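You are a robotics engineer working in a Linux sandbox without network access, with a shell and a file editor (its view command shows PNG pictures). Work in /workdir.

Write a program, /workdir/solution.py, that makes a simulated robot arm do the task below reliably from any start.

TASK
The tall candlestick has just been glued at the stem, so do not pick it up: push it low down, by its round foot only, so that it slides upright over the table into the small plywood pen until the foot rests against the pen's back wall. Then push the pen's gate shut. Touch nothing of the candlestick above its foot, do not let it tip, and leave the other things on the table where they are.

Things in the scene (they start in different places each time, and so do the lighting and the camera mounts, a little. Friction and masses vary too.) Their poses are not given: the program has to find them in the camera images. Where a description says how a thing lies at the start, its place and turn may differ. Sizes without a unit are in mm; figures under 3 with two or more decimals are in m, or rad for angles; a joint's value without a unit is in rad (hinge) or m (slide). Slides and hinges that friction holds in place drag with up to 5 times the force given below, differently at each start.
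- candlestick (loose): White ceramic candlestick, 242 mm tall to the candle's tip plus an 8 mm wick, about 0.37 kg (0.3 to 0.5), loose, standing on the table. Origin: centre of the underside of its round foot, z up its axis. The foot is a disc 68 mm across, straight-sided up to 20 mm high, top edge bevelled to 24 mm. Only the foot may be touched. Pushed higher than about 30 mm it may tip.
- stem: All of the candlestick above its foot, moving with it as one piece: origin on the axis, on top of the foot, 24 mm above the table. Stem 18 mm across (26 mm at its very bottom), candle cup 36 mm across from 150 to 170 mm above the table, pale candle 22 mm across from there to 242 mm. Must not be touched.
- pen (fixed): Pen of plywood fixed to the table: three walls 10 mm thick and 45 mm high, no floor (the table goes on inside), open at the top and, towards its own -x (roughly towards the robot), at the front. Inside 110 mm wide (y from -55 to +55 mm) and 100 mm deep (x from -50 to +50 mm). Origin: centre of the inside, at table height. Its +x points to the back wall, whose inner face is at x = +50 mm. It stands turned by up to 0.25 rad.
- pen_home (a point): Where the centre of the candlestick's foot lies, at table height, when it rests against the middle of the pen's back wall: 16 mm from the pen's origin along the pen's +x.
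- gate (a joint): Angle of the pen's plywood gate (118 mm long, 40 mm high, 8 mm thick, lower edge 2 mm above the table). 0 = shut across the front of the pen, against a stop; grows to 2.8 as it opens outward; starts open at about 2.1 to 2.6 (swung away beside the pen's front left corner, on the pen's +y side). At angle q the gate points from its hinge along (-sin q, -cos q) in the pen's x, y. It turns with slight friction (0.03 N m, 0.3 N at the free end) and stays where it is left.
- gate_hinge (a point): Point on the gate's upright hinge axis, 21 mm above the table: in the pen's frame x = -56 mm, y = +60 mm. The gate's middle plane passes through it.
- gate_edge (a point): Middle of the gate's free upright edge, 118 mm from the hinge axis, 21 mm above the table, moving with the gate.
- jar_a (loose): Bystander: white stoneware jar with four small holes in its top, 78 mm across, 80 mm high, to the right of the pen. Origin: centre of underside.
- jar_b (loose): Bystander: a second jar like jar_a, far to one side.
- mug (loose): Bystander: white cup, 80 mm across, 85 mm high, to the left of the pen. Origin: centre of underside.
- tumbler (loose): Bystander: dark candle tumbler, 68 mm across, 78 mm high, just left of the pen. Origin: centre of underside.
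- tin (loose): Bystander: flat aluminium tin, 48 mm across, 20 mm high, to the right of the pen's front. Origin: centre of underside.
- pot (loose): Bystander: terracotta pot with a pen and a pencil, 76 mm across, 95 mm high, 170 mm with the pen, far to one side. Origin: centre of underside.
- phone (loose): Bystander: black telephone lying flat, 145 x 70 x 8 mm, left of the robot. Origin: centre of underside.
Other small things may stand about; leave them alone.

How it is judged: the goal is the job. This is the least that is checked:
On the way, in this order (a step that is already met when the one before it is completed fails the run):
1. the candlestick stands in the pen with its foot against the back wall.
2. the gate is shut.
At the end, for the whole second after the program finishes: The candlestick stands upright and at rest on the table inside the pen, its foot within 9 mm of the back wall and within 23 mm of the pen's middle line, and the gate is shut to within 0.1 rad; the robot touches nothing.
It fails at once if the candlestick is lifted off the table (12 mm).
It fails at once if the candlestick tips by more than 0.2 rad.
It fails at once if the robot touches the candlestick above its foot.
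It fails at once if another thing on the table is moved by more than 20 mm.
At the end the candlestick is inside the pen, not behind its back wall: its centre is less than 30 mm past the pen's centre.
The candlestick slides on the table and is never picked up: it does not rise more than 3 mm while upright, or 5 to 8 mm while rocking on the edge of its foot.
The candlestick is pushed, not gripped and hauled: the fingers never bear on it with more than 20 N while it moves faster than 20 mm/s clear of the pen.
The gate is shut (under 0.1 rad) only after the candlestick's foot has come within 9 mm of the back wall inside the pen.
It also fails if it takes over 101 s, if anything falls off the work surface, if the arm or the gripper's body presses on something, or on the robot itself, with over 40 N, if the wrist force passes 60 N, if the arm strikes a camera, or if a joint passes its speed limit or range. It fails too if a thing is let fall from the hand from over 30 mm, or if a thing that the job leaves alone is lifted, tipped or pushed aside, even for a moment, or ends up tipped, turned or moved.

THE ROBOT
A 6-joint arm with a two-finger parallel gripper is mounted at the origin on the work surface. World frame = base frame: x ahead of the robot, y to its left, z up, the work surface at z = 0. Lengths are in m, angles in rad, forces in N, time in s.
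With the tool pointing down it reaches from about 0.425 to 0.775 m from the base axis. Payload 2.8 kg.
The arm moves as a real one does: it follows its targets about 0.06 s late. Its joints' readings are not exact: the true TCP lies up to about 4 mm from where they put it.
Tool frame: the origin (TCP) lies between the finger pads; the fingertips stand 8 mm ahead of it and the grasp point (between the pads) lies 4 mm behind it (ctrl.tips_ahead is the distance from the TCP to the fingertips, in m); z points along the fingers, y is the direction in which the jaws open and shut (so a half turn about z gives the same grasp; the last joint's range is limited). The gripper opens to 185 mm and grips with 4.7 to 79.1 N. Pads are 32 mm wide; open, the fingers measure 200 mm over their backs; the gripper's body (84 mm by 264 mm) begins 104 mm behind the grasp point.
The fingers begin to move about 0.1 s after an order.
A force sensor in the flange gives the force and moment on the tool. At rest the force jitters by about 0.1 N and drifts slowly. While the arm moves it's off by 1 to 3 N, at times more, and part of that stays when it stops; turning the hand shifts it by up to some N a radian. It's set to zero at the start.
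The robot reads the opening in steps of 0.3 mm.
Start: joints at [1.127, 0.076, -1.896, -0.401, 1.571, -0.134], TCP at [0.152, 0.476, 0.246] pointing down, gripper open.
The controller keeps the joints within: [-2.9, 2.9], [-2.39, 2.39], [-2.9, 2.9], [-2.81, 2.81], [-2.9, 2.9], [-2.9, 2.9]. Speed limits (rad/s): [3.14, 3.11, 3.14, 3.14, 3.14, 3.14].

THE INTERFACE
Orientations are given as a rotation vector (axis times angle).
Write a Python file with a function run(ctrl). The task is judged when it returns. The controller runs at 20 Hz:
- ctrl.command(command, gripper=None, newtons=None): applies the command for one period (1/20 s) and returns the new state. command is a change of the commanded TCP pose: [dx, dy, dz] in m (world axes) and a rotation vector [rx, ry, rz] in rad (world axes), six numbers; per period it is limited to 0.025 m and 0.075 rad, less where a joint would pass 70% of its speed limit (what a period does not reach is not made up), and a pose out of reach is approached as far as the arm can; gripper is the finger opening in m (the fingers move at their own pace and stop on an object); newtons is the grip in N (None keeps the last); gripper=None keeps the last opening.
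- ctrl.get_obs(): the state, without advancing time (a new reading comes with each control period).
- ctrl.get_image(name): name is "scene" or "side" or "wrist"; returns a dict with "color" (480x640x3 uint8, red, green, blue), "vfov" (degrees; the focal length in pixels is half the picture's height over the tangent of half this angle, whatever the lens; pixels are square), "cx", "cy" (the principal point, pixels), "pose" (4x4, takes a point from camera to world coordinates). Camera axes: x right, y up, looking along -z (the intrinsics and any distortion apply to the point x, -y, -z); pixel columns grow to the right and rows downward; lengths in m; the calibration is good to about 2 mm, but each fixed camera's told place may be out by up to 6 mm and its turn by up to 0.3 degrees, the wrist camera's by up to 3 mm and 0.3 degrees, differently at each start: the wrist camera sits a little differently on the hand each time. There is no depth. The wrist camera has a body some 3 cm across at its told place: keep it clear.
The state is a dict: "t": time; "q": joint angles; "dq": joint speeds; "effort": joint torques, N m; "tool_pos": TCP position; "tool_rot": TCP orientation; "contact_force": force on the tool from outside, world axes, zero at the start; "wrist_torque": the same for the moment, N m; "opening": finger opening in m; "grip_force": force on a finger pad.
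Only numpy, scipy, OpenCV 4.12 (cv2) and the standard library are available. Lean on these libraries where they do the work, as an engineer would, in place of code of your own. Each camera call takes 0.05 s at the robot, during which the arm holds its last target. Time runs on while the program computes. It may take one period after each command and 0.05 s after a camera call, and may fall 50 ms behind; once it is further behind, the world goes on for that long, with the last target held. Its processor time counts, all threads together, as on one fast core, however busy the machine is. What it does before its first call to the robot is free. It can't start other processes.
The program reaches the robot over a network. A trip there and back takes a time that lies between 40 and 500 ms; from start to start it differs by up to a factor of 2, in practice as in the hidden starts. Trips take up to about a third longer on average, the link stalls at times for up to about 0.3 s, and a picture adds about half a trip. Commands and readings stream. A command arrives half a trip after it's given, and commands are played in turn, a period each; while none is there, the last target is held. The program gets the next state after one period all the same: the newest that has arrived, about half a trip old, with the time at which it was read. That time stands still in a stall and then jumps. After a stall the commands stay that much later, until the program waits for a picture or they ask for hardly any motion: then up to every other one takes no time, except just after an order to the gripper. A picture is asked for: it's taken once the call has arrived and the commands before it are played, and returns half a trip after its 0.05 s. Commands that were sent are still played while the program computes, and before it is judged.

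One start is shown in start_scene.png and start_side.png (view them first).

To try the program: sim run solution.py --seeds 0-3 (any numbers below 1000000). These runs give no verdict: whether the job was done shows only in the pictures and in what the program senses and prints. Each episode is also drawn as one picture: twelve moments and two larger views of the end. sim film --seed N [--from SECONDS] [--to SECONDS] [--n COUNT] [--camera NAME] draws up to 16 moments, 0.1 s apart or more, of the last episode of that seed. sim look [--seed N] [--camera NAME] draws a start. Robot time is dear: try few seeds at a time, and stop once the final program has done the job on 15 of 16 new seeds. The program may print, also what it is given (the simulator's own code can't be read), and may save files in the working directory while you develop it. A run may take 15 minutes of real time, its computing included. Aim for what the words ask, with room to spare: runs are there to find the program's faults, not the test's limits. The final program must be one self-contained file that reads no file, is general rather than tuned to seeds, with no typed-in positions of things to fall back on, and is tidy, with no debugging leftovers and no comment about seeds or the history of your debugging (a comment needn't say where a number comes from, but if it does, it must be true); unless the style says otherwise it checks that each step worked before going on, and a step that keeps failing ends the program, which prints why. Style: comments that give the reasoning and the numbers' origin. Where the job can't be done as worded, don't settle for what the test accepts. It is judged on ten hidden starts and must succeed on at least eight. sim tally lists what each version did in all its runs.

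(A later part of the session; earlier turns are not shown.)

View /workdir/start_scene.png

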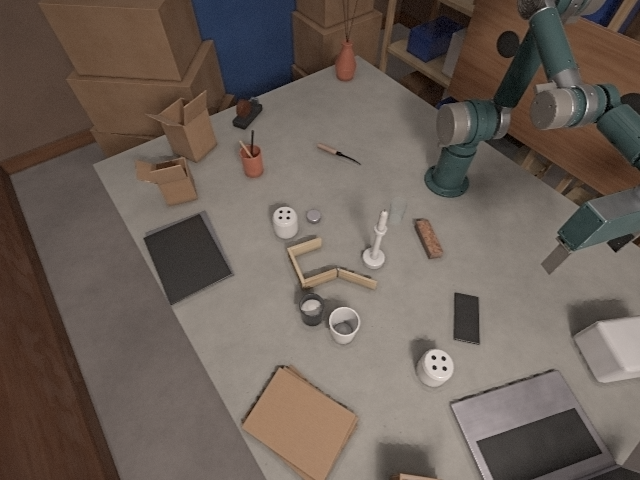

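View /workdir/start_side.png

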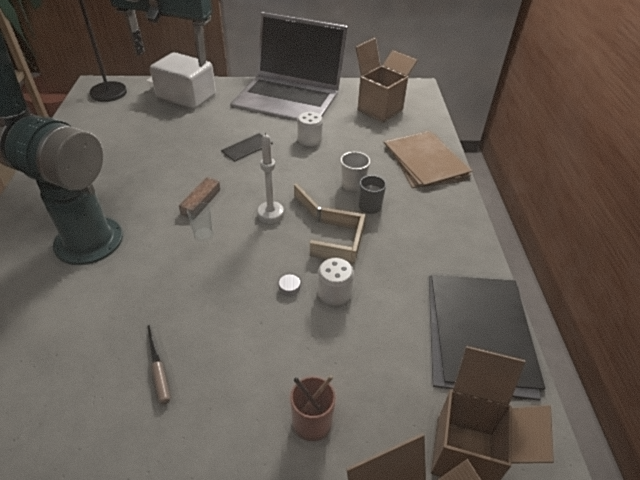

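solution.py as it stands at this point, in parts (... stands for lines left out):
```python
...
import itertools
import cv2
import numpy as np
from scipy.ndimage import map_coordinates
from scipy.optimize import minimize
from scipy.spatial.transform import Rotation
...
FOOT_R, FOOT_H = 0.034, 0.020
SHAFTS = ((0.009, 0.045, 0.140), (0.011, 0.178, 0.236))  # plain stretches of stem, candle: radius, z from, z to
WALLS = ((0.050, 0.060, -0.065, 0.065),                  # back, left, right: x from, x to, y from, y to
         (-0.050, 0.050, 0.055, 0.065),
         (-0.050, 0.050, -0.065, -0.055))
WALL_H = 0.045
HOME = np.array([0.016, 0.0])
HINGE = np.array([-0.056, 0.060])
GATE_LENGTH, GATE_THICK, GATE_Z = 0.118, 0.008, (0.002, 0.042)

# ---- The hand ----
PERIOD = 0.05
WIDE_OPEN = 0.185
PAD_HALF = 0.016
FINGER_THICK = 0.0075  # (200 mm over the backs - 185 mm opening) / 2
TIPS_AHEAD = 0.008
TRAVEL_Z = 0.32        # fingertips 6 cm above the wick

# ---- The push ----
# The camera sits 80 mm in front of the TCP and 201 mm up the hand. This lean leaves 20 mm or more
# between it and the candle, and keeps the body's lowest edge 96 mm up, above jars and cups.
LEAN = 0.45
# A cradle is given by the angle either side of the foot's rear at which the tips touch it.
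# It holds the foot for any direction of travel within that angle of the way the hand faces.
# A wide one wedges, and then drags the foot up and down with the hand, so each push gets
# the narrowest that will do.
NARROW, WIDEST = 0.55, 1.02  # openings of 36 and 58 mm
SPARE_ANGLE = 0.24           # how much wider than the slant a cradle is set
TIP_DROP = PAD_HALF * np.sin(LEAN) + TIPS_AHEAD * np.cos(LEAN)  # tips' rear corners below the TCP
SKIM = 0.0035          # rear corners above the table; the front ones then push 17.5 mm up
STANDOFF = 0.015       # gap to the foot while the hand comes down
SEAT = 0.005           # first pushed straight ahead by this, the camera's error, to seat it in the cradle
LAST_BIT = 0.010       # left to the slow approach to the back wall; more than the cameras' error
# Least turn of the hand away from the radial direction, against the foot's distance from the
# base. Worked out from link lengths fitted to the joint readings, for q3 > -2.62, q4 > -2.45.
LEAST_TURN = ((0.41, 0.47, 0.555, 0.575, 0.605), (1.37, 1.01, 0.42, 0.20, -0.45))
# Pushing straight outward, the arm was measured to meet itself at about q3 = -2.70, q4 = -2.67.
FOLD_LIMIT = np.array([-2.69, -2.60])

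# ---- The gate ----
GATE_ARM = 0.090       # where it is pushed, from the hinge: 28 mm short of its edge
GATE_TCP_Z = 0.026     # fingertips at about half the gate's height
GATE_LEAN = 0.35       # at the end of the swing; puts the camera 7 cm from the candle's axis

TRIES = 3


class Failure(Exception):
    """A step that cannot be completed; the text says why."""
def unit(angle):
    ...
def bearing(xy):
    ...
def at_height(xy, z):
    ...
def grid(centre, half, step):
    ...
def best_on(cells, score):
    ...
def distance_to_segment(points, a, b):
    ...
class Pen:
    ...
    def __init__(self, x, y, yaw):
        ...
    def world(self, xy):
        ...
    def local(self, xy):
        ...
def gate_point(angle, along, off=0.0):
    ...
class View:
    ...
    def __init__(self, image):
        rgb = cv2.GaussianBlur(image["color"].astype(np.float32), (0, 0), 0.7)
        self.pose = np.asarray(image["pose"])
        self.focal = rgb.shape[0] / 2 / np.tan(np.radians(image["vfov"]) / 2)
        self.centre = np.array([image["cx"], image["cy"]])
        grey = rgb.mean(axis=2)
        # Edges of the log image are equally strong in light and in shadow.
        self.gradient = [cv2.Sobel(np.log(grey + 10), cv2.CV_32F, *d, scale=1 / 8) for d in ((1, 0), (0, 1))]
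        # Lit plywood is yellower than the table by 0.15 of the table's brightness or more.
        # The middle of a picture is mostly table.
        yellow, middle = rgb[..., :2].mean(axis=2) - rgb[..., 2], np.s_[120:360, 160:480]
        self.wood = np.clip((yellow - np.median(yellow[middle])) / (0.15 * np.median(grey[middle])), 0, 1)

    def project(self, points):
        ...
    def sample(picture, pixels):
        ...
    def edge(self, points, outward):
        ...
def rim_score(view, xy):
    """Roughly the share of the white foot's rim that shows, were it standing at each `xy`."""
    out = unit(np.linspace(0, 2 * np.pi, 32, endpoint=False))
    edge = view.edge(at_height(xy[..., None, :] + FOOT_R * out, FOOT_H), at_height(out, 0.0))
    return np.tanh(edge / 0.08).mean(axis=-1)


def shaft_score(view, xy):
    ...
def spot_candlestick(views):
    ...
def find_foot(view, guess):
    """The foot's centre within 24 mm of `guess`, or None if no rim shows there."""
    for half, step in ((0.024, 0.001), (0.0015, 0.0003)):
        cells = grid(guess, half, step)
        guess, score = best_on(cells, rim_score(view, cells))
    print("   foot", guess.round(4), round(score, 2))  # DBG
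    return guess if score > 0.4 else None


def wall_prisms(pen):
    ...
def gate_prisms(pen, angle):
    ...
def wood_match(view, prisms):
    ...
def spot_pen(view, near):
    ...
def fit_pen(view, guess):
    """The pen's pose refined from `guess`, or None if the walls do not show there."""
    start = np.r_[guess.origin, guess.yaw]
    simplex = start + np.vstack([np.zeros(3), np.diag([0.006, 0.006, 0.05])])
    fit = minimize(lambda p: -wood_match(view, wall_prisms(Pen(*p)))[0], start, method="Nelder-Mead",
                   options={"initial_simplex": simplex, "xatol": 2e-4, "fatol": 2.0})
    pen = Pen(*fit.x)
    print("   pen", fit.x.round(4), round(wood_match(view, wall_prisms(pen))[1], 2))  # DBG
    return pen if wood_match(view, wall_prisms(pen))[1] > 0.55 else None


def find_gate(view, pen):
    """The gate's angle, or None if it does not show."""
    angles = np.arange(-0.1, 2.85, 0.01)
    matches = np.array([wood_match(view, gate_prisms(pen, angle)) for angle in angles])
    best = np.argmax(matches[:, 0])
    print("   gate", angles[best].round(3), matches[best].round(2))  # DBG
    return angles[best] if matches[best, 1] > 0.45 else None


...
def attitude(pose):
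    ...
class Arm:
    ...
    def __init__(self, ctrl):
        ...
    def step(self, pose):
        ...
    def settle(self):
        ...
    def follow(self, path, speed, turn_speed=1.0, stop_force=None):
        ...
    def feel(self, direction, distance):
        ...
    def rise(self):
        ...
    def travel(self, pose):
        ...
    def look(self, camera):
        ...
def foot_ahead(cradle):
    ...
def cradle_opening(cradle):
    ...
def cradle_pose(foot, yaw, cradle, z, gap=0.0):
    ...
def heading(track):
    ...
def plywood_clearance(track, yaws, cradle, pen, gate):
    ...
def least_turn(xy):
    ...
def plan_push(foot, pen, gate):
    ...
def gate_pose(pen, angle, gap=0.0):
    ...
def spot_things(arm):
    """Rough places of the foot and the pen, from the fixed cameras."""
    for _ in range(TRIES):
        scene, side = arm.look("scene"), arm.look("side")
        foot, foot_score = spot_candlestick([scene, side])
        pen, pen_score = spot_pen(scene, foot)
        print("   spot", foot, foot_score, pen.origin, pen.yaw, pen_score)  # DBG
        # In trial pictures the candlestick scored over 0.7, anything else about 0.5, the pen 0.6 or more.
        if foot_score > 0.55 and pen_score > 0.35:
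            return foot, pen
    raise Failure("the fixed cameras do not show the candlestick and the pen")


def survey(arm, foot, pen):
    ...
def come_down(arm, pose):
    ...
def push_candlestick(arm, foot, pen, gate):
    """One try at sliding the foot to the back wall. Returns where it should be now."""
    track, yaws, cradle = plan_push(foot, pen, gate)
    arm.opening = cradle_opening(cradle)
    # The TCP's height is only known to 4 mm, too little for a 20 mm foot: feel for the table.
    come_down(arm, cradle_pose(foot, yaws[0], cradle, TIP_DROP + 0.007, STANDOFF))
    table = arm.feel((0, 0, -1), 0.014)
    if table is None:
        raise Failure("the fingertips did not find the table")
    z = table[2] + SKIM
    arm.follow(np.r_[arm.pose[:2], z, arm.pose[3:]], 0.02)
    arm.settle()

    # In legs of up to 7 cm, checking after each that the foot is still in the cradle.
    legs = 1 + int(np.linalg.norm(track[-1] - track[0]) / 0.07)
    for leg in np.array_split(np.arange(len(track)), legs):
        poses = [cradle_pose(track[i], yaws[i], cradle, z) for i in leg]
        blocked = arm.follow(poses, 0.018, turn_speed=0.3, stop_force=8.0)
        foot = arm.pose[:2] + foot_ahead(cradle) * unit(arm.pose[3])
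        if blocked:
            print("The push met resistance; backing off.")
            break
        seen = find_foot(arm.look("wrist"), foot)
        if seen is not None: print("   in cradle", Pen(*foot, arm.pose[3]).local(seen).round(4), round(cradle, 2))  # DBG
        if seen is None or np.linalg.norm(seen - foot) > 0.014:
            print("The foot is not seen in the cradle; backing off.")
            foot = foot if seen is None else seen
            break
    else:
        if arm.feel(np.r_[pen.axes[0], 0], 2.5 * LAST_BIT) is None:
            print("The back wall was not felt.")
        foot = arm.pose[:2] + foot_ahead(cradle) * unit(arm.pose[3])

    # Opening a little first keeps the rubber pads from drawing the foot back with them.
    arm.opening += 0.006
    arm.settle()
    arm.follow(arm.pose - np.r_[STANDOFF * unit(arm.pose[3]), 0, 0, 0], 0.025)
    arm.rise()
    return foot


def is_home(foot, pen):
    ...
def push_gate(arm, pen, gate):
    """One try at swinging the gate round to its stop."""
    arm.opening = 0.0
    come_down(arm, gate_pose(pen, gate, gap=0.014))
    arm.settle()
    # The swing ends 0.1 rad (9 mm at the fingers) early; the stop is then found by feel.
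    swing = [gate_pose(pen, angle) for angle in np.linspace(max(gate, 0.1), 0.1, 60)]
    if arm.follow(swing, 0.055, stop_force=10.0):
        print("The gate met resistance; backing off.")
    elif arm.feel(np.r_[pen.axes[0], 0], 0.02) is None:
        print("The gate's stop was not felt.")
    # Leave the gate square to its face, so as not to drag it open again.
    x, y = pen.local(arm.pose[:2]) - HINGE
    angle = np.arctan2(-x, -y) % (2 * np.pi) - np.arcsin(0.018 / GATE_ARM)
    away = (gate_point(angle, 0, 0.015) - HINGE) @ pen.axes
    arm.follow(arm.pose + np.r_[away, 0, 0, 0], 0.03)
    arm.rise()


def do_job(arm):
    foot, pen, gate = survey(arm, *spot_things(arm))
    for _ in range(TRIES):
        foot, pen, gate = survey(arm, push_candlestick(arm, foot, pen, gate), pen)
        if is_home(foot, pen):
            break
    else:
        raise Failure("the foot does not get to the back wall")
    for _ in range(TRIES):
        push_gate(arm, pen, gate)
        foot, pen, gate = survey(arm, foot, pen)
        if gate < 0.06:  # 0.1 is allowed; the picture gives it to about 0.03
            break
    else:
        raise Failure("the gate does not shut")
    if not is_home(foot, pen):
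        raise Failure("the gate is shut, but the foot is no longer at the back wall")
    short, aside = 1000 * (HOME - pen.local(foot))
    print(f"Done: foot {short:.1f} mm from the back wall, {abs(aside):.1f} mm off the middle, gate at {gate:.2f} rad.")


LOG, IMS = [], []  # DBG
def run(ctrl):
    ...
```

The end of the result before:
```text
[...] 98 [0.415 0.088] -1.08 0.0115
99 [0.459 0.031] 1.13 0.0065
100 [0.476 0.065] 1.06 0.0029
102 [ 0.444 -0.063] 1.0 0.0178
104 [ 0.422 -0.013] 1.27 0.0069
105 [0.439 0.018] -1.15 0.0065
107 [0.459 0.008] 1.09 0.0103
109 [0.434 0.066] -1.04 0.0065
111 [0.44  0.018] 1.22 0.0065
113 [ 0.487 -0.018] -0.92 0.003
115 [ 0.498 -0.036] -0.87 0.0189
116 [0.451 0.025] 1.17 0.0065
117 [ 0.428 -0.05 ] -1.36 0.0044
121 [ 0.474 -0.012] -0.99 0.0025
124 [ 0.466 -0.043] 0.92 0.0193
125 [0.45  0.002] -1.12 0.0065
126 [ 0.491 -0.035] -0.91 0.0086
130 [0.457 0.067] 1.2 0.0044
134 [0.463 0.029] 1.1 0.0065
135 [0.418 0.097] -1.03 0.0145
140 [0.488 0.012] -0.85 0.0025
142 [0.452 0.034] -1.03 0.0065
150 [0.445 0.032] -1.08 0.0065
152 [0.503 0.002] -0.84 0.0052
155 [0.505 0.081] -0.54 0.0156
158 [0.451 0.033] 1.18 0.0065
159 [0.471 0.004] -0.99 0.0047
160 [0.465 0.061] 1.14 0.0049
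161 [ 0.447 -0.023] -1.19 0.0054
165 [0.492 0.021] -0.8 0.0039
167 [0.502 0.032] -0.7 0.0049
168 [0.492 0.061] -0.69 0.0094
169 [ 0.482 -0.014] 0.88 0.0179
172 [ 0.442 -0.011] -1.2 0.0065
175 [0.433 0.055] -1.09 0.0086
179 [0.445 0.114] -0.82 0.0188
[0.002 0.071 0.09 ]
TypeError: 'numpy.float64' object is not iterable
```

```bash
cd /workdir; python3 - <<'E'
import solution as S,pickle,numpy as np,cv2
from scipy.spatial.transform import Rotation as R
D=pickle.load(open('data/p1.pkl','rb'))
def crop(img,c,half,k,gain=1):
    v=S.View(img); u=np.clip(v.project(c).astype(int)-half,0,[640-2*half,480-2*half])
    a=img['color'][u[1]:u[1]+2*half,u[0]:u[0]+2*half,::-1].astype(float)
    a=np.clip((a-np.median(a))*gain+110,0,255).astype('u1')
    return cv2.resize(a,None,fx=k,fy=k,interpolation=cv2.INTER_CUBIC),lambda p:((v.project(p)-u+.5)*k).astype(np.int32)
O=[]
for img in (D['im'][1]['wrist'],D['im'][2]['wrist'],D['im'][0]['side']):
    a,pr=crop(img,np.array([.277,.02,.045]),50,6,4)
    for z,r in ((0.0,.024),(.09,.028)):
        for p in pr(S.at_height(np.array([.276,.02])+r*S.unit(np.arange(0,6.3,.4)),z)): cv2.circle(a,tuple(p),2,(0,0,255),-1)
    O.append(a)
P=[]
for k,n in ((3,'side'),(2,'side'),(3,'scene')):
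    d=D['im'][k]; o=d['obs']; r=R.from_rotvec(o['tool_rot'])
    a,pr=crop(d[n],o['tool_pos']+r.apply([0,0,-.1]),100,3,2)
    for y in (-.132,.132):
        cv2.polylines(a,[pr(o['tool_pos']+r.apply([[-.042,y,-.108],[.042,y,-.108],[.042,y,-.2],[-.042,y,-.2]]))],True,(0,0,255))
    P.append(a)
cv2.imwrite('m1.png',np.vstack([np.hstack(O),np.hstack(P)]))
E
```

View /workdir/m1.png

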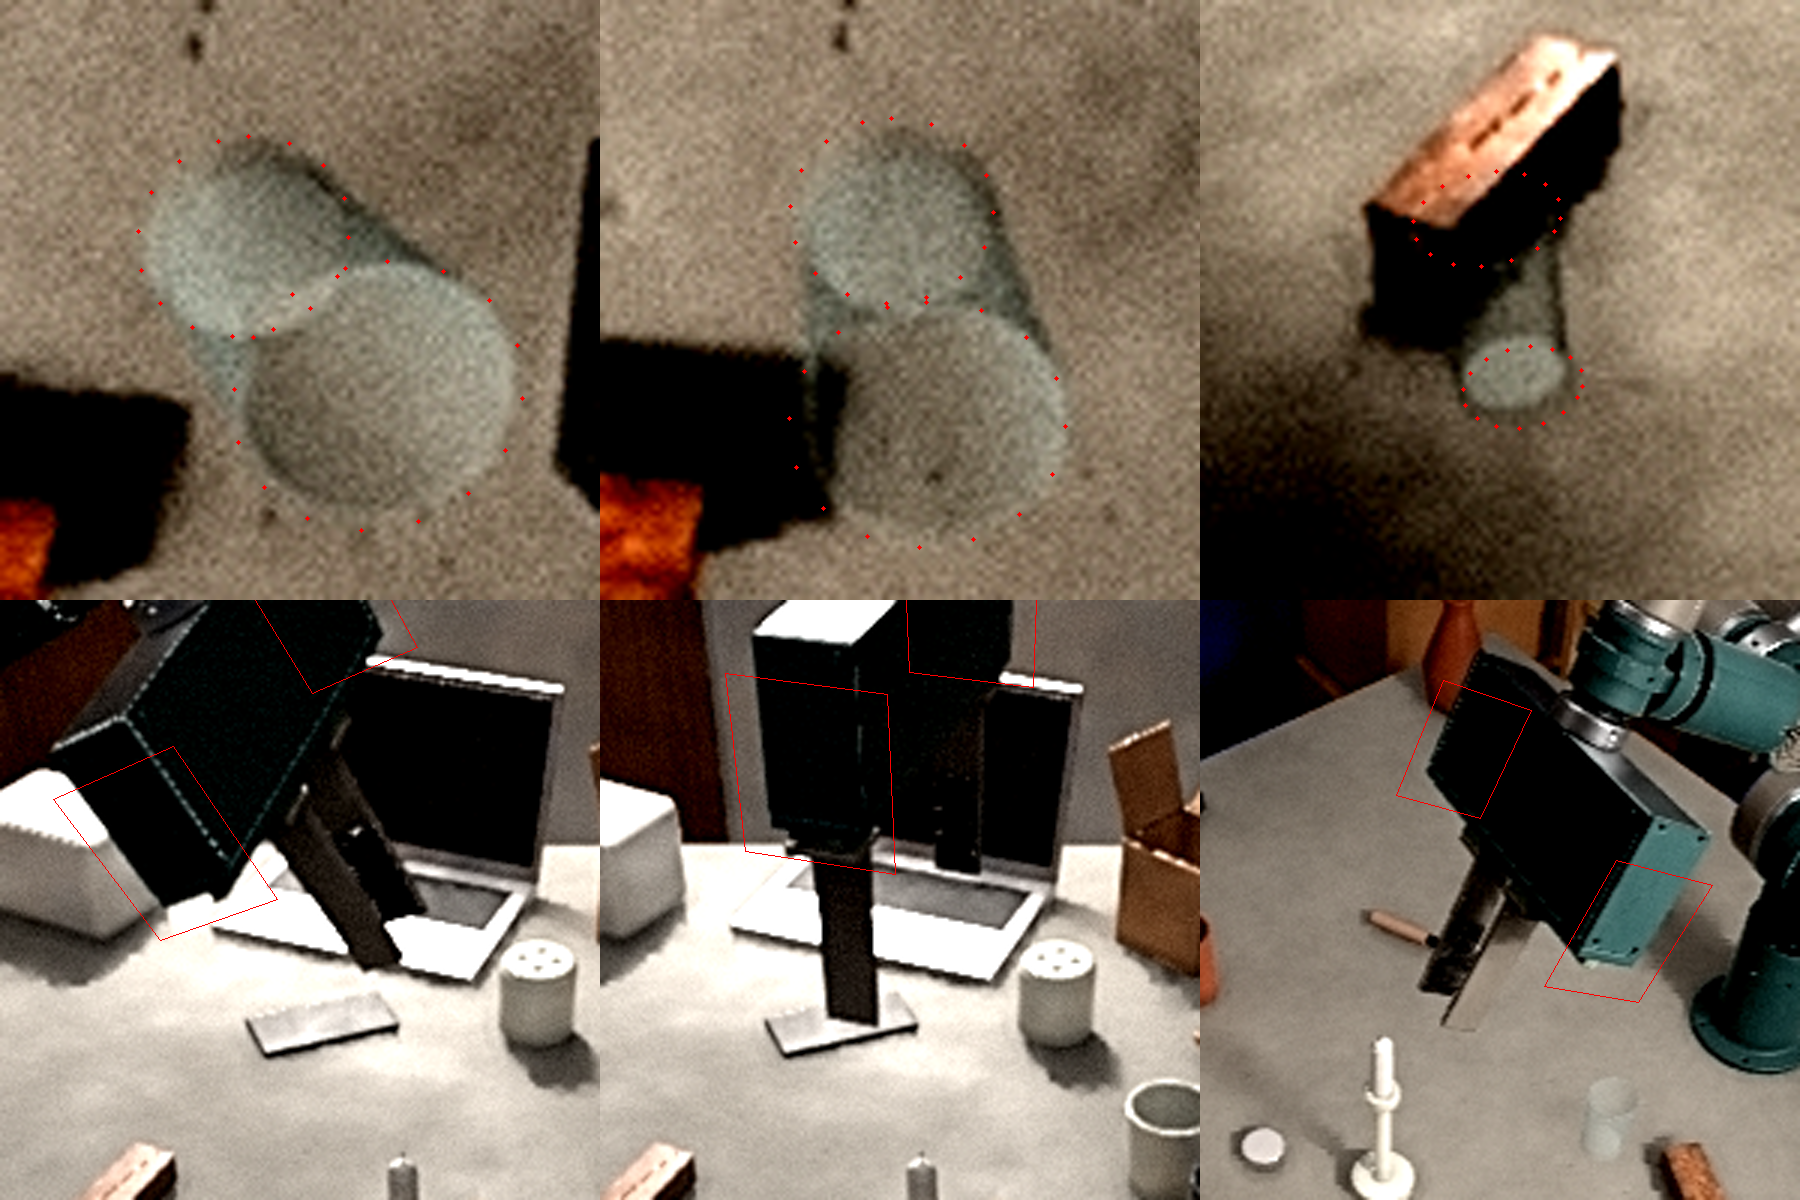

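```bash
cd /workdir; cp solution.py dbg_old.py; python3 - <<'E'
s=''.join(l for l in open('solution.py') if '# DBG' not in l)
def rep(a,b):
    global s
    assert s.count(a)==1,a
    s=s.replace(a,b)
rep("fingertips 6 cm above the wick","fingertips over 5 cm above the wick")
rep('''This lean leaves 20 mm or more
# between it and the candle, and keeps the body's lowest edge 96 mm up, above jars and cups.''','''This lean leaves about 20 mm
# between it and the candle at the least, and keeps the body 96 mm up, above jars and cups.''')
rep("Worked out from link lengths fitted to the joint readings, for q3 > -2.62, q4 > -2.45.","Worked out from link lengths fitted to the joint readings, so that q3 stays above about\n# -2.65 and q4 above about -2.45.")
rep("puts the camera 7 cm","keeps the camera 9 cm")
rep("by 0.15 of the table's brightness or more.","by about 0.15 to 0.2 of the table's brightness.")
rep("gives it to about 0.03","gives it to about 0.02")
rep("    return np.tanh(edge / 0.08).mean(axis=-1)","    return np.tanh(edge / 0.08).mean(axis=-1)  # saturating, so that a few strong edges cannot win")
rep("    return guess if score > 0.4 else None","    return guess if score > 0.4 else None  # half hidden by cup and fingers, a rim still scores over 0.6")
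rep("    return pen if wood_match(view, wall_prisms(pen))[1] > 0.55 else None","    return pen if wood_match(view, wall_prisms(pen))[1] > 0.55 else None  # a true fit has about 0.9")
rep("    return angles[best] if matches[best, 1] > 0.45 else None","    return angles[best] if matches[best, 1] > 0.45 else None  # a true fit has about 0.8")
rep("# In trial pictures the candlestick scored over 0.7, anything else about 0.5, the pen 0.6 or more.","# True matches of either score about 0.7 or more; the best false candlestick about 0.5.")
rep("        if seen is None or np.linalg.norm(seen - foot) > 0.014:","        if seen is None or np.linalg.norm(seen - foot) > 0.012:  # three times the camera's error")
rep('''            break
    else:
        raise Failure("the foot does''','''            break
        print("The foot is not at the back wall yet.")
    else:
        raise Failure("the foot does''')
rep('''            break
    else:
        raise Failure("the gate does''','''            break
        print(f"The gate is still open by {gate:.2f} rad.")
    else:
        raise Failure("the gate does''')
rep('''    # Leave the gate square to its face, so as not to drag it open again.
''','''    # Leave the gate square to its face, so as not to drag it open again. Its angle follows
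    # from where the TCP is, about 18 mm off its middle plane.
''')
open('solution.py','w').write(s)
# fault-injected copies
open('faultA.py','w').write(s.replace("if arm.feel(np.r_[pen.axes[0], 0], 2.5 * LAST_BIT) is None:","if arm.feel(np.r_[pen.axes[0], 0], 2.5 * LAST_BIT if arm.state['t']>45 else .002) is None:"))
open('faultB.py','w').write(s.replace("np.linspace(max(gate, 0.1), 0.1, 60)","np.linspace(max(gate, 0.1), 0.1 if gate<2 else 0.6, 60)"))
E
sim run faultA.py --seeds 1; sim run faultB.py --seeds 8; cat solution.py
```

```text
seed 1: ran (76.98 s, 0.66 s of it while the program computed)
  peaks (forces smoothed over 0.04 s; joint_speed as a share of its limit): {'wrist_N': 14.04, 'joint_speed': 0.41}
  printed:
    The back wall was not felt.
    The foot is not at the back wall yet.
    Done: foot 1.5 mm from the back wall, 4.0 mm off the middle, gate at -0.00 rad.
seed 1 drawn, picture: /workdir/pics/film_41_1.png
1 run
seed 8: ran (79.07 s, 0.42 s of it while the program computed)
  peaks (forces smoothed over 0.04 s; joint_speed as a share of its limit): {'wrist_N': 17.35, 'joint_speed': 0.43}
  printed:
    The gate's stop was not felt.
    The gate is still open by 0.41 rad.
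    Done: foot 1.6 mm from the back wall, 0.7 mm off the middle, gate at 0.01 rad.
seed 8 drawn, picture: /workdir/pics/film_42_8.png
1 run
"""Slide the candlestick into the pen by its foot, then push the gate shut.

The two fingertips, held a little narrower than the foot, cradle it from
behind: they only push, but the round foot cannot roll off to either side.
The hand leans back so that its body and camera stay clear of the candle.
Leaning straight back towards the base would fold the arm into itself, so
while the foot is near the base the hand faces it from one side, and swings
in behind it as it travels outward.

Lengths are in m, angles in rad. Sizes of things come from the task description.
"""
import itertools

import cv2
import numpy as np
from scipy.ndimage import map_coordinates
from scipy.optimize import minimize
from scipy.spatial.transform import Rotation

# ---- The things ----
FOOT_R, FOOT_H = 0.034, 0.020
SHAFTS = ((0.009, 0.045, 0.140), (0.011, 0.178, 0.236))  # plain stretches of stem, candle: radius, z from, z to
WALLS = ((0.050, 0.060, -0.065, 0.065),                  # back, left, right: x from, x to, y from, y to
         (-0.050, 0.050, 0.055, 0.065),
         (-0.050, 0.050, -0.065, -0.055))
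WALL_H = 0.045
HOME = np.array([0.016, 0.0])
HINGE = np.array([-0.056, 0.060])
GATE_LENGTH, GATE_THICK, GATE_Z = 0.118, 0.008, (0.002, 0.042)

# ---- The hand ----
PERIOD = 0.05
WIDE_OPEN = 0.185
PAD_HALF = 0.016
FINGER_THICK = 0.0075  # (200 mm over the backs - 185 mm opening) / 2
TIPS_AHEAD = 0.008
TRAVEL_Z = 0.32        # fingertips over 5 cm above the wick

# ---- The push ----
# The camera sits 80 mm in front of the TCP and 201 mm up the hand. This lean leaves about 20 mm
# between it and the candle at the least, and keeps the body 96 mm up, above jars and cups.
LEAN = 0.45
# A cradle is given by the angle either side of the foot's rear at which the tips touch it.
# It holds the foot for any direction of travel within that angle of the way the hand faces.
# A wide one wedges, and then drags the foot up and down with the hand, so each push gets
# the narrowest that will do.
NARROW, WIDEST = 0.55, 1.02  # openings of 36 and 58 mm
SPARE_ANGLE = 0.24           # how much wider than the slant a cradle is set
TIP_DROP = PAD_HALF * np.sin(LEAN) + TIPS_AHEAD * np.cos(LEAN)  # tips' rear corners below the TCP
SKIM = 0.0035          # rear corners above the table; the front ones then push 17.5 mm up
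STANDOFF = 0.015       # gap to the foot while the hand comes down
SEAT = 0.005           # first pushed straight ahead by this, the camera's error, to seat it in the cradle
LAST_BIT = 0.010       # left to the slow approach to the back wall; more than the cameras' error
# Least turn of the hand away from the radial direction, against the foot's distance from the
# base. Worked out from link lengths fitted to the joint readings, so that q3 stays above about
# -2.65 and q4 above about -2.45.
LEAST_TURN = ((0.41, 0.47, 0.555, 0.575, 0.605), (1.37, 1.01, 0.42, 0.20, -0.45))
# Pushing straight outward, the arm was measured to meet itself at about q3 = -2.70, q4 = -2.67.
FOLD_LIMIT = np.array([-2.69, -2.60])

# ---- The gate ----
GATE_ARM = 0.090       # where it is pushed, from the hinge: 28 mm short of its edge
GATE_TCP_Z = 0.026     # fingertips at about half the gate's height
GATE_LEAN = 0.35       # at the end of the swing; keeps the camera 9 cm from the candle's axis

TRIES = 3


class Failure(Exception):
    """A step that cannot be completed; the text says why."""


# ---------------------------------------------------------------- geometry

def unit(angle):
    return np.stack([np.cos(angle), np.sin(angle)], axis=-1)


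def bearing(xy):
    return np.arctan2(xy[..., 1], xy[..., 0])


def at_height(xy, z):
    xy = np.asarray(xy, float)
    return np.concatenate([xy, np.broadcast_to(z, xy.shape[:-1])[..., None]], axis=-1)


def grid(centre, half, step):
    axes = [c + np.arange(-h, h + step / 2, step) for c, h in zip(centre, np.broadcast_to(half, 2))]
    return np.stack(np.meshgrid(*axes, indexing="ij"), axis=-1)


def best_on(cells, score):
    index = np.unravel_index(np.argmax(score), score.shape)
    return cells[index], score[index]


def distance_to_segment(points, a, b):
    along = np.clip((points - a) @ (b - a) / ((b - a) @ (b - a)), 0, 1)
    return np.linalg.norm(points - a - along[..., None] * (b - a), axis=-1)


class Pen:
    """The pen's frame on the table."""

    def __init__(self, x, y, yaw):
        self.origin, self.yaw = np.array([x, y]), yaw
        self.axes = np.array([unit(yaw), unit(yaw + np.pi / 2)])

    def world(self, xy):
        return self.origin + np.asarray(xy) @ self.axes

    def local(self, xy):
        return (np.asarray(xy) - self.origin) @ self.axes.T


def gate_point(angle, along, off=0.0):
    """Point in the pen's frame, `along` the gate from its hinge and `off` to its outer side."""
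    s, c = np.sin(angle), np.cos(angle)
    return HINGE + along * np.array([-s, -c]) + off * np.array([-c, s])


# ---------------------------------------------------------------- seeing

class View:
    """One picture, with its edges and its plywood-coloured parts picked out."""

    def __init__(self, image):
        rgb = cv2.GaussianBlur(image["color"].astype(np.float32), (0, 0), 0.7)
        self.pose = np.asarray(image["pose"])
        self.focal = rgb.shape[0] / 2 / np.tan(np.radians(image["vfov"]) / 2)
        self.centre = np.array([image["cx"], image["cy"]])
        grey = rgb.mean(axis=2)
        # Edges of the log image are equally strong in light and in shadow.
        self.gradient = [cv2.Sobel(np.log(grey + 10), cv2.CV_32F, *d, scale=1 / 8) for d in ((1, 0), (0, 1))]
        # Lit plywood is yellower than the table by about 0.15 to 0.2 of the table's brightness.
        # The middle of a picture is mostly table.
        yellow, middle = rgb[..., :2].mean(axis=2) - rgb[..., 2], np.s_[120:360, 160:480]
        self.wood = np.clip((yellow - np.median(yellow[middle])) / (0.15 * np.median(grey[middle])), 0, 1)

    def project(self, points):
        p = (points - self.pose[:3, 3]) @ self.pose[:3, :3]
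        return self.centre + self.focal * p[..., :2] * [1, -1] / -p[..., 2:]

    @staticmethod
    def sample(picture, pixels):
        return map_coordinates(picture, [pixels[..., 1], pixels[..., 0]], order=1)

    def edge(self, points, outward):
        """How fast the picture darkens at world `points`, going in the directions `outward`."""
        pixels = self.project(points)
        normal = self.project(points + 0.001 * outward) - pixels
        normal /= np.linalg.norm(normal, axis=-1, keepdims=True)
        return -sum(self.sample(g, pixels) * normal[..., i] for i, g in enumerate(self.gradient))


def rim_score(view, xy):
    """Roughly the share of the white foot's rim that shows, were it standing at each `xy`."""
    out = unit(np.linspace(0, 2 * np.pi, 32, endpoint=False))
    edge = view.edge(at_height(xy[..., None, :] + FOOT_R * out, FOOT_H), at_height(out, 0.0))
    return np.tanh(edge / 0.08).mean(axis=-1)  # saturating, so that a few strong edges cannot win


def shaft_score(view, xy):
    """The same for the sides of stem and candle, which may be lighter or darker than the table."""
    across = unit(bearing(xy - view.pose[:2, 3]) + np.pi / 2)[..., None, :]
    offsets, heights = np.array([(side * radius, z) for radius, low, high in SHAFTS
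                                 for z in np.linspace(low, high, 6) for side in (-1, 1)]).T
    edge = view.edge(at_height(xy[..., None, :] + offsets[:, None] * across, heights), at_height(across, 0.0))
    return np.tanh(np.abs(edge) / 0.05).mean(axis=-1)


def spot_candlestick(views):
    """Search the table ahead of the robot; the thin tall shaft tells it from the white jars."""
    cells = grid((0.55, 0.0), (0.22, 0.32), 0.004)
    # Dilating by one cell lets the cameras disagree by their calibration error.
    maps = [cv2.dilate(rim_score(v, cells) + shaft_score(v, cells), np.ones((3, 3))) / 2 for v in views]
    return best_on(cells, np.mean(maps, axis=0))


def find_foot(view, guess):
    """The foot's centre within 24 mm of `guess`, or None if no rim shows there."""
    for half, step in ((0.024, 0.001), (0.0015, 0.0003)):
        cells = grid(guess, half, step)
        guess, score = best_on(cells, rim_score(view, cells))
    return guess if score > 0.4 else None  # half hidden by cup and fingers, a rim still scores over 0.6


def wall_prisms(pen):
    return [(pen.world([(x0, y0), (x1, y0), (x1, y1), (x0, y1)]), (0.0, WALL_H)) for x0, x1, y0, y1 in WALLS]


def gate_prisms(pen, angle):
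    # The first 6 mm are the metal hinge.
    corners = [gate_point(angle, along, side * GATE_THICK / 2) for along in (0.006, GATE_LENGTH) for side in (-1, 1)]
    return [(pen.world(corners), GATE_Z)]


def wood_match(view, prisms):
    """Compare the prisms' silhouette with the picture: (wood less other pixels in it, share of wood)."""
    outlines = [view.project(np.vstack([at_height(xy, z) for z in heights])) for xy, heights in prisms]
    low = np.floor(np.vstack(outlines).min(axis=0)).astype(int) - 1
    size = np.ceil(np.vstack(outlines).max(axis=0)).astype(int) + 2 - low
    fine = np.zeros(4 * size[::-1], np.uint8)  # drawn four times finer, so the match varies smoothly
    for outline in outlines:
        corners = np.round(((outline - low) * 4 + 1.5) * 16).astype(np.int32)
        cv2.fillConvexPoly(fine, cv2.convexHull(corners), 255, shift=4)
    cover = cv2.resize(fine, tuple(size), interpolation=cv2.INTER_AREA) / 255
    wood = cv2.getRectSubPix(view.wood, tuple(size), tuple(low + (size - 1) / 2))
    return (cover * (2 * wood - 1)).sum(), (cover * wood).sum() / cover.sum()


def spot_pen(view, near):
    """Match the walls' U against a plan view of the wood within 0.3 m of `near`."""
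    step, margin = 0.002, 0.1
    cells, patch = grid(near, 0.3 + margin, step), grid((0, 0), margin, step)
    plan = view.sample(view.wood, view.project(at_height(cells, WALL_H - 0.005)))
    centres = cells[len(patch) // 2:, len(patch) // 2:]
    found = []
    for yaw in np.arange(-0.4, 0.41, 0.05):
        x, y = np.moveaxis(Pen(0, 0, yaw).local(patch), -1, 0)
        walls = np.any([(x0 <= x) & (x <= x1) & (y0 <= y) & (y <= y1) for x0, x1, y0, y1 in WALLS], axis=0)
        template = walls / walls.sum() - ~walls / (~walls).sum()  # zero mean: cardboard scores nothing
        xy, score = best_on(centres, cv2.matchTemplate(plan, template.astype(np.float32), cv2.TM_CCORR))
        found.append((Pen(*xy, yaw), score))
    return max(found, key=lambda item: item[1])


def fit_pen(view, guess):
    """The pen's pose refined from `guess`, or None if the walls do not show there."""
    start = np.r_[guess.origin, guess.yaw]
    simplex = start + np.vstack([np.zeros(3), np.diag([0.006, 0.006, 0.05])])
    fit = minimize(lambda p: -wood_match(view, wall_prisms(Pen(*p)))[0], start, method="Nelder-Mead",
                   options={"initial_simplex": simplex, "xatol": 2e-4, "fatol": 2.0})
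    pen = Pen(*fit.x)
    return pen if wood_match(view, wall_prisms(pen))[1] > 0.55 else None  # a true fit has about 0.9


def find_gate(view, pen):
    """The gate's angle, or None if it does not show."""
    angles = np.arange(-0.1, 2.85, 0.01)
    matches = np.array([wood_match(view, gate_prisms(pen, angle)) for angle in angles])
    best = np.argmax(matches[:, 0])
    return angles[best] if matches[best, 1] > 0.45 else None  # a true fit has about 0.8


# ---------------------------------------------------------------- moving
# A pose is (x, y, z, yaw, lean): the TCP, the way the camera's side of the hand faces,
# and how far the fingers point that way from straight down. The jaws stay level.

def attitude(pose):
    return Rotation.from_euler("ZYX", [pose[3], -pose[4], np.pi])


class Arm:
    """Streams poses to the controller and keeps track of the commanded one."""

    def __init__(self, ctrl):
        self.ctrl = ctrl
        self.state = ctrl.get_obs()
        self.rotation = Rotation.from_rotvec(self.state["tool_rot"])
        yaw, pitch, _ = self.rotation.as_euler("ZYX")
        self.pose = np.r_[self.state["tool_pos"], yaw, -pitch]
        self.opening = WIDE_OPEN

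    def step(self, pose):
        rotation = attitude(pose)
        change = np.r_[pose[:3] - self.pose[:3], (rotation * self.rotation.inv()).as_rotvec()]
        self.state = self.ctrl.command(change, gripper=self.opening, newtons=20.0)
        self.pose, self.rotation = np.array(pose), rotation
        if np.any(self.state["q"][2:4] < FOLD_LIMIT):
            raise Failure("the arm would fold into itself")

    def settle(self):
        """Hold until the readings, which come late, show arm and fingers at rest on target."""
        still = 0
        for _ in range(80):
            self.step(self.pose)
            there = (np.linalg.norm(self.state["tool_pos"] - self.pose[:3]) < 0.005
                     and np.abs(self.state["dq"]).max() < 0.02
                     and abs(self.state["opening"] - self.opening) < 0.003)
            still = still + 1 if there else 0
            if still == 4:
                return
        raise Failure("the arm or the fingers do not come to rest on their target")

    def follow(self, path, speed, turn_speed=1.0, stop_force=None):
        """Go through the poses of `path`, no faster than `speed` (m/s) and `turn_speed` (rad/s).

        With `stop_force`, stop when the force against the motion rises by that much, and return
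        the reading that showed it. The rise is taken against the last second or so, as the sensor's zero
        wanders by several N when the hand turns.
        """
        path = np.vstack([self.pose, path])
        changes = np.diff(path, axis=0)
        durations = np.maximum(np.linalg.norm(changes[:, :3], axis=1) / speed,
                               np.linalg.norm(changes[:, 3:], axis=1) / turn_speed)
        marks = np.r_[0, np.cumsum(durations)]
        # A steady pace, smoothed over 0.4 s at both ends: a jerk bobs the hand by a mm or two.
        pace = np.convolve(np.ones(int(marks[-1] / PERIOD) + 1), np.ones(8))
        shares = np.cumsum(pace) / pace.sum()
        forces = [self.state["contact_force"]] * 25
        for share in shares:
            read_at, before = self.state["t"], self.pose[:3]
            self.step(np.array([np.interp(share * marks[-1], marks, column) for column in path.T]))
            if stop_force is None:
                continue
            ahead = self.pose[:3] - before
            ahead /= np.linalg.norm(ahead) + 1e-12
            while self.state["t"] == read_at:  # the link has stalled: do not press on blind
                self.step(self.pose)
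            forces.append(self.state["contact_force"])
            rises = (np.median(forces[-25:-5], axis=0) - forces[-2:]) @ ahead
            if rises.min() > stop_force:
                return self.state
        return None

    def feel(self, direction, distance):
        """Creep until something stops the hand; ease off and return where that was, or None.

        At 3 mm/s the slowest link lets the hand run on by about 2 mm before it can be stopped.
        """
        self.settle()
        touch = self.follow(self.pose + np.r_[distance * np.asarray(direction), 0, 0], 0.003, stop_force=4.0)
        if touch is None:
            return None
        overrun = (self.pose[:3] - touch["tool_pos"]) @ direction
        self.step(self.pose - np.r_[max(overrun, 0) * np.asarray(direction), 0, 0])
        return touch["tool_pos"]

    def rise(self):
        self.follow(np.r_[self.pose[:2], TRAVEL_Z, self.pose[3:]], 0.2)

    def travel(self, pose):
        """From travel height to `pose`, on an arc about the base so the arm does not fold."""
        line = np.linspace(self.pose, pose, 20)
        line[:, :2] = (np.linspace(np.linalg.norm(self.pose[:2]), np.linalg.norm(pose[:2]), 20)[:, None]
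                       * unit(bearing(line)))
        self.follow(line, 0.3)

    def look(self, camera):
        self.settle()
        image = self.ctrl.get_image(camera)
        return View(image)


# ---------------------------------------------------------------- planning

def foot_ahead(cradle):
    """From the TCP to the centre of the cradled foot."""
    sink = 0.0035  # measured in wrist pictures: it sits this much deeper than the nominal sizes give
    return PAD_HALF * np.cos(LEAN) + TIPS_AHEAD * np.sin(LEAN) + FOOT_R * np.cos(cradle) - sink


def cradle_opening(cradle):
    return 2 * FOOT_R * np.sin(cradle)


def cradle_pose(foot, yaw, cradle, z, gap=0.0):
    return np.r_[foot - (foot_ahead(cradle) + gap) * unit(yaw), z, yaw, LEAN]


def heading(track):
    return bearing(np.gradient(track, axis=0))


def plywood_clearance(track, yaws, cradle, pen, gate):
    """The least gap of foot and fingers to the side walls and the gate during a push."""
    # Up to the walls' height, the leaning fingers reach 48 mm back from their front corners.
    backs = FOOT_R * np.cos(cradle) + np.array([0.0, 0.024, 0.048])
    half_width = cradle_opening(cradle) / 2 + FINGER_THICK
    fingers = np.array([track - back * unit(yaws) + side * half_width * unit(yaws + np.pi / 2)
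                        for back in backs for side in (-1, 1)])
    boards = [[(x0, (y0 + y1) / 2), (x1, (y0 + y1) / 2)] for x0, x1, y0, y1 in WALLS[1:]]
    boards.append([HINGE, gate_point(gate, GATE_LENGTH)])
    return min(min(distance_to_segment(track, a, b).min() - FOOT_R, distance_to_segment(fingers, a, b).min())
               for a, b in pen.world(boards)) - 0.005  # half a board's thickness


def least_turn(xy):
    return np.interp(np.linalg.norm(xy, axis=-1), *LEAST_TURN)


def plan_push(foot, pen, gate):
    """The foot's track to just short of the back wall, the hand's yaw along it, and the cradle.

    Tries Bezier curves that end along the pen's middle line, with the hand coming from
    either side, and keeps the one with the most room to spare.
    """
    end = pen.world(HOME - [LAST_BIT, 0])
    if pen.local(foot)[0] > HOME[0] - 3 * LAST_BIT:  # all but home: straight on
        track = np.linspace(foot, foot + max((end - foot) @ pen.axes[0], 0) * pen.axes[0], 5)
        return track, np.full(5, pen.yaw), NARROW
    t = np.linspace(0, 1, 50)[:, None]
    plans = []
    for side, swerve, lead, tail in itertools.product(
            (-1, 1), np.arange(-1.0, 1.01, 0.125), (0.15, 0.3), (0.2, 0.35, 0.5, 0.65)):
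        start = foot + SEAT * unit(bearing(foot) + side * least_turn(foot))
        span = np.linalg.norm(end - start)
        first = start + lead * span * unit(bearing(end - start) + swerve)
        second = end - tail * span * pen.axes[0]
        track = (1 - t) ** 3 * start + 3 * (1 - t) ** 2 * t * first + 3 * (1 - t) * t ** 2 * second + t ** 3 * end
        # Face along the track, unless the arm needs the hand turned further to the side.
        yaws = bearing(track) + side * np.maximum(side * (heading(track) - bearing(track)), least_turn(track))
        slant = np.abs(yaws - heading(track)).max()
        cradle = np.clip(slant + SPARE_ANGLE, NARROW, WIDEST)
        hold = np.degrees(WIDEST - slant) / 1000  # a degree counts as a millimetre
        margin = min(hold, plywood_clearance(track, yaws, cradle, pen, gate))
        # Of pushes with much the same margin, prefer the squarer one and the one with less turning.
        plans.append((margin + 0.2 * hold - 0.008 * np.ptp(yaws), margin, track, yaws, cradle))
    _, margin, track, yaws, cradle = max(plans, key=lambda plan: plan[0])
    if margin < 0:
        raise Failure("there is no clear way to push the candlestick into the pen")
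    return track, yaws, cradle


def gate_pose(pen, angle, gap=0.0):
    """Shut fingers `gap` from the outer face of the gate at `angle`.

    Down to a right angle the hand stands upright and turns with the gate, so the fingers
    fit flat between gate and mug. From there it faces the pen and leans back more and
    more, to keep the camera from the candle.
    """
    turn = min(np.pi / 2 - angle, 0.0)
    lean = np.interp(angle, (0.0, 1.2), (GATE_LEAN, 0.0))
    front = PAD_HALF * np.cos(lean) + TIPS_AHEAD * np.sin(lean)
    reach = front * abs(np.cos(angle + turn)) + FINGER_THICK * abs(np.sin(angle + turn))
    xy = pen.world(gate_point(angle, GATE_ARM, GATE_THICK / 2 + reach + gap))
    return np.r_[xy, GATE_TCP_Z, pen.yaw + turn, lean]


# ---------------------------------------------------------------- the job

def spot_things(arm):
    """Rough places of the foot and the pen, from the fixed cameras."""
    for _ in range(TRIES):
        scene, side = arm.look("scene"), arm.look("side")
        foot, foot_score = spot_candlestick([scene, side])
        pen, pen_score = spot_pen(scene, foot)
        # True matches of either score about 0.7 or more; the best false candlestick about 0.5.
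        if foot_score > 0.55 and pen_score > 0.35:
            return foot, pen
    raise Failure("the fixed cameras do not show the candlestick and the pen")


def survey(arm, foot, pen):
    """Measure foot, pen and gate in one wrist picture, so that its errors are common to all."""
    arm.opening = WIDE_OPEN  # the fingers out of the way
    if arm.pose[2] < TRAVEL_Z:
        arm.rise()
    # Leaning by 0.25 points the camera straight down, 28 mm ahead of the TCP. It goes over the
    # foot, where the candle hides least; the other two places are for when something does not show.
    for shift in ((-0.02, 0.0), (-0.02, 0.04), (0.01, -0.03)):
        arm.travel(np.r_[foot + shift @ pen.axes, TRAVEL_Z, pen.yaw, 0.25])
        view = arm.look("wrist")
        seen_foot, seen_pen = find_foot(view, foot), fit_pen(view, pen)
        gate = None if seen_pen is None else find_gate(view, seen_pen)
        if seen_foot is not None and gate is not None:
            return seen_foot, seen_pen, gate
    raise Failure("the wrist camera does not show the foot, the pen and the gate")


def come_down(arm, pose):
    """Straight down to `pose`, the last 7 cm (the height of the plywood, and some) by feel."""
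    arm.travel(np.r_[pose[:2], TRAVEL_Z, pose[3:]])
    arm.settle()
    arm.follow(pose + [0, 0, 0.07, 0, 0], 0.17)
    arm.settle()
    if arm.follow(pose, 0.04, stop_force=10.0):
        raise Failure("the fingers met something on their way down")


def push_candlestick(arm, foot, pen, gate):
    """One try at sliding the foot to the back wall. Returns where it should be now."""
    track, yaws, cradle = plan_push(foot, pen, gate)
    arm.opening = cradle_opening(cradle)
    # The TCP's height is only known to 4 mm, too little for a 20 mm foot: feel for the table.
    come_down(arm, cradle_pose(foot, yaws[0], cradle, TIP_DROP + 0.007, STANDOFF))
    table = arm.feel((0, 0, -1), 0.014)
    if table is None:
        raise Failure("the fingertips did not find the table")
    z = table[2] + SKIM
    arm.follow(np.r_[arm.pose[:2], z, arm.pose[3:]], 0.02)
    arm.settle()

    # In legs of up to 7 cm, checking after each that the foot is still in the cradle.
    legs = 1 + int(np.linalg.norm(track[-1] - track[0]) / 0.07)
    for leg in np.array_split(np.arange(len(track)), legs):
        poses = [cradle_pose(track[i], yaws[i], cradle, z) for i in leg]
        blocked = arm.follow(poses, 0.018, turn_speed=0.3, stop_force=8.0)
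        foot = arm.pose[:2] + foot_ahead(cradle) * unit(arm.pose[3])
        if blocked:
            print("The push met resistance; backing off.")
            break
        seen = find_foot(arm.look("wrist"), foot)
        if seen is None or np.linalg.norm(seen - foot) > 0.012:  # three times the camera's error
            print("The foot is not seen in the cradle; backing off.")
            foot = foot if seen is None else seen
            break
    else:
        if arm.feel(np.r_[pen.axes[0], 0], 2.5 * LAST_BIT) is None:
            print("The back wall was not felt.")
        foot = arm.pose[:2] + foot_ahead(cradle) * unit(arm.pose[3])

    # Opening a little first keeps the rubber pads from drawing the foot back with them.
    arm.opening += 0.006
    arm.settle()
    arm.follow(arm.pose - np.r_[STANDOFF * unit(arm.pose[3]), 0, 0, 0], 0.025)
    arm.rise()
    return foot


def is_home(foot, pen):
    """Against the back wall and near the middle, well inside the 9 and 23 mm allowed."""
    short, aside = HOME - pen.local(foot)
    return short < 0.005 and abs(aside) < 0.022


def push_gate(arm, pen, gate):
    """One try at swinging the gate round to its stop."""
    arm.opening = 0.0
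    come_down(arm, gate_pose(pen, gate, gap=0.014))
    arm.settle()
    # The swing ends 0.1 rad (9 mm at the fingers) early; the stop is then found by feel.
    swing = [gate_pose(pen, angle) for angle in np.linspace(max(gate, 0.1), 0.1, 60)]
    if arm.follow(swing, 0.055, stop_force=10.0):
        print("The gate met resistance; backing off.")
    elif arm.feel(np.r_[pen.axes[0], 0], 0.02) is None:
        print("The gate's stop was not felt.")
    # Leave the gate square to its face, so as not to drag it open again. Its angle follows
    # from where the TCP is, about 18 mm off its middle plane.
    x, y = pen.local(arm.pose[:2]) - HINGE
    angle = np.arctan2(-x, -y) % (2 * np.pi) - np.arcsin(0.018 / GATE_ARM)
    away = (gate_point(angle, 0, 0.015) - HINGE) @ pen.axes
    arm.follow(arm.pose + np.r_[away, 0, 0, 0], 0.03)
    arm.rise()


def do_job(arm):
    foot, pen, gate = survey(arm, *spot_things(arm))
    for _ in range(TRIES):
        foot, pen, gate = survey(arm, push_candlestick(arm, foot, pen, gate), pen)
        if is_home(foot, pen):
            break
        print("The foot is not at the back wall yet.")
    else:
        raise Failure("the foot does not get to the back wall")
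    for _ in range(TRIES):
        push_gate(arm, pen, gate)
        foot, pen, gate = survey(arm, foot, pen)
        if gate < 0.06:  # 0.1 is allowed; the picture gives it to about 0.02
            break
        print(f"The gate is still open by {gate:.2f} rad.")
    else:
        raise Failure("the gate does not shut")
    if not is_home(foot, pen):
        raise Failure("the gate is shut, but the foot is no longer at the back wall")
    short, aside = 1000 * (HOME - pen.local(foot))
    print(f"Done: foot {short:.1f} mm from the back wall, {abs(aside):.1f} mm off the middle, gate at {gate:.2f} rad.")


def run(ctrl):
    try:
        do_job(Arm(ctrl))
    except Failure as failure:
        print(f"Stopped: {failure}.")
```

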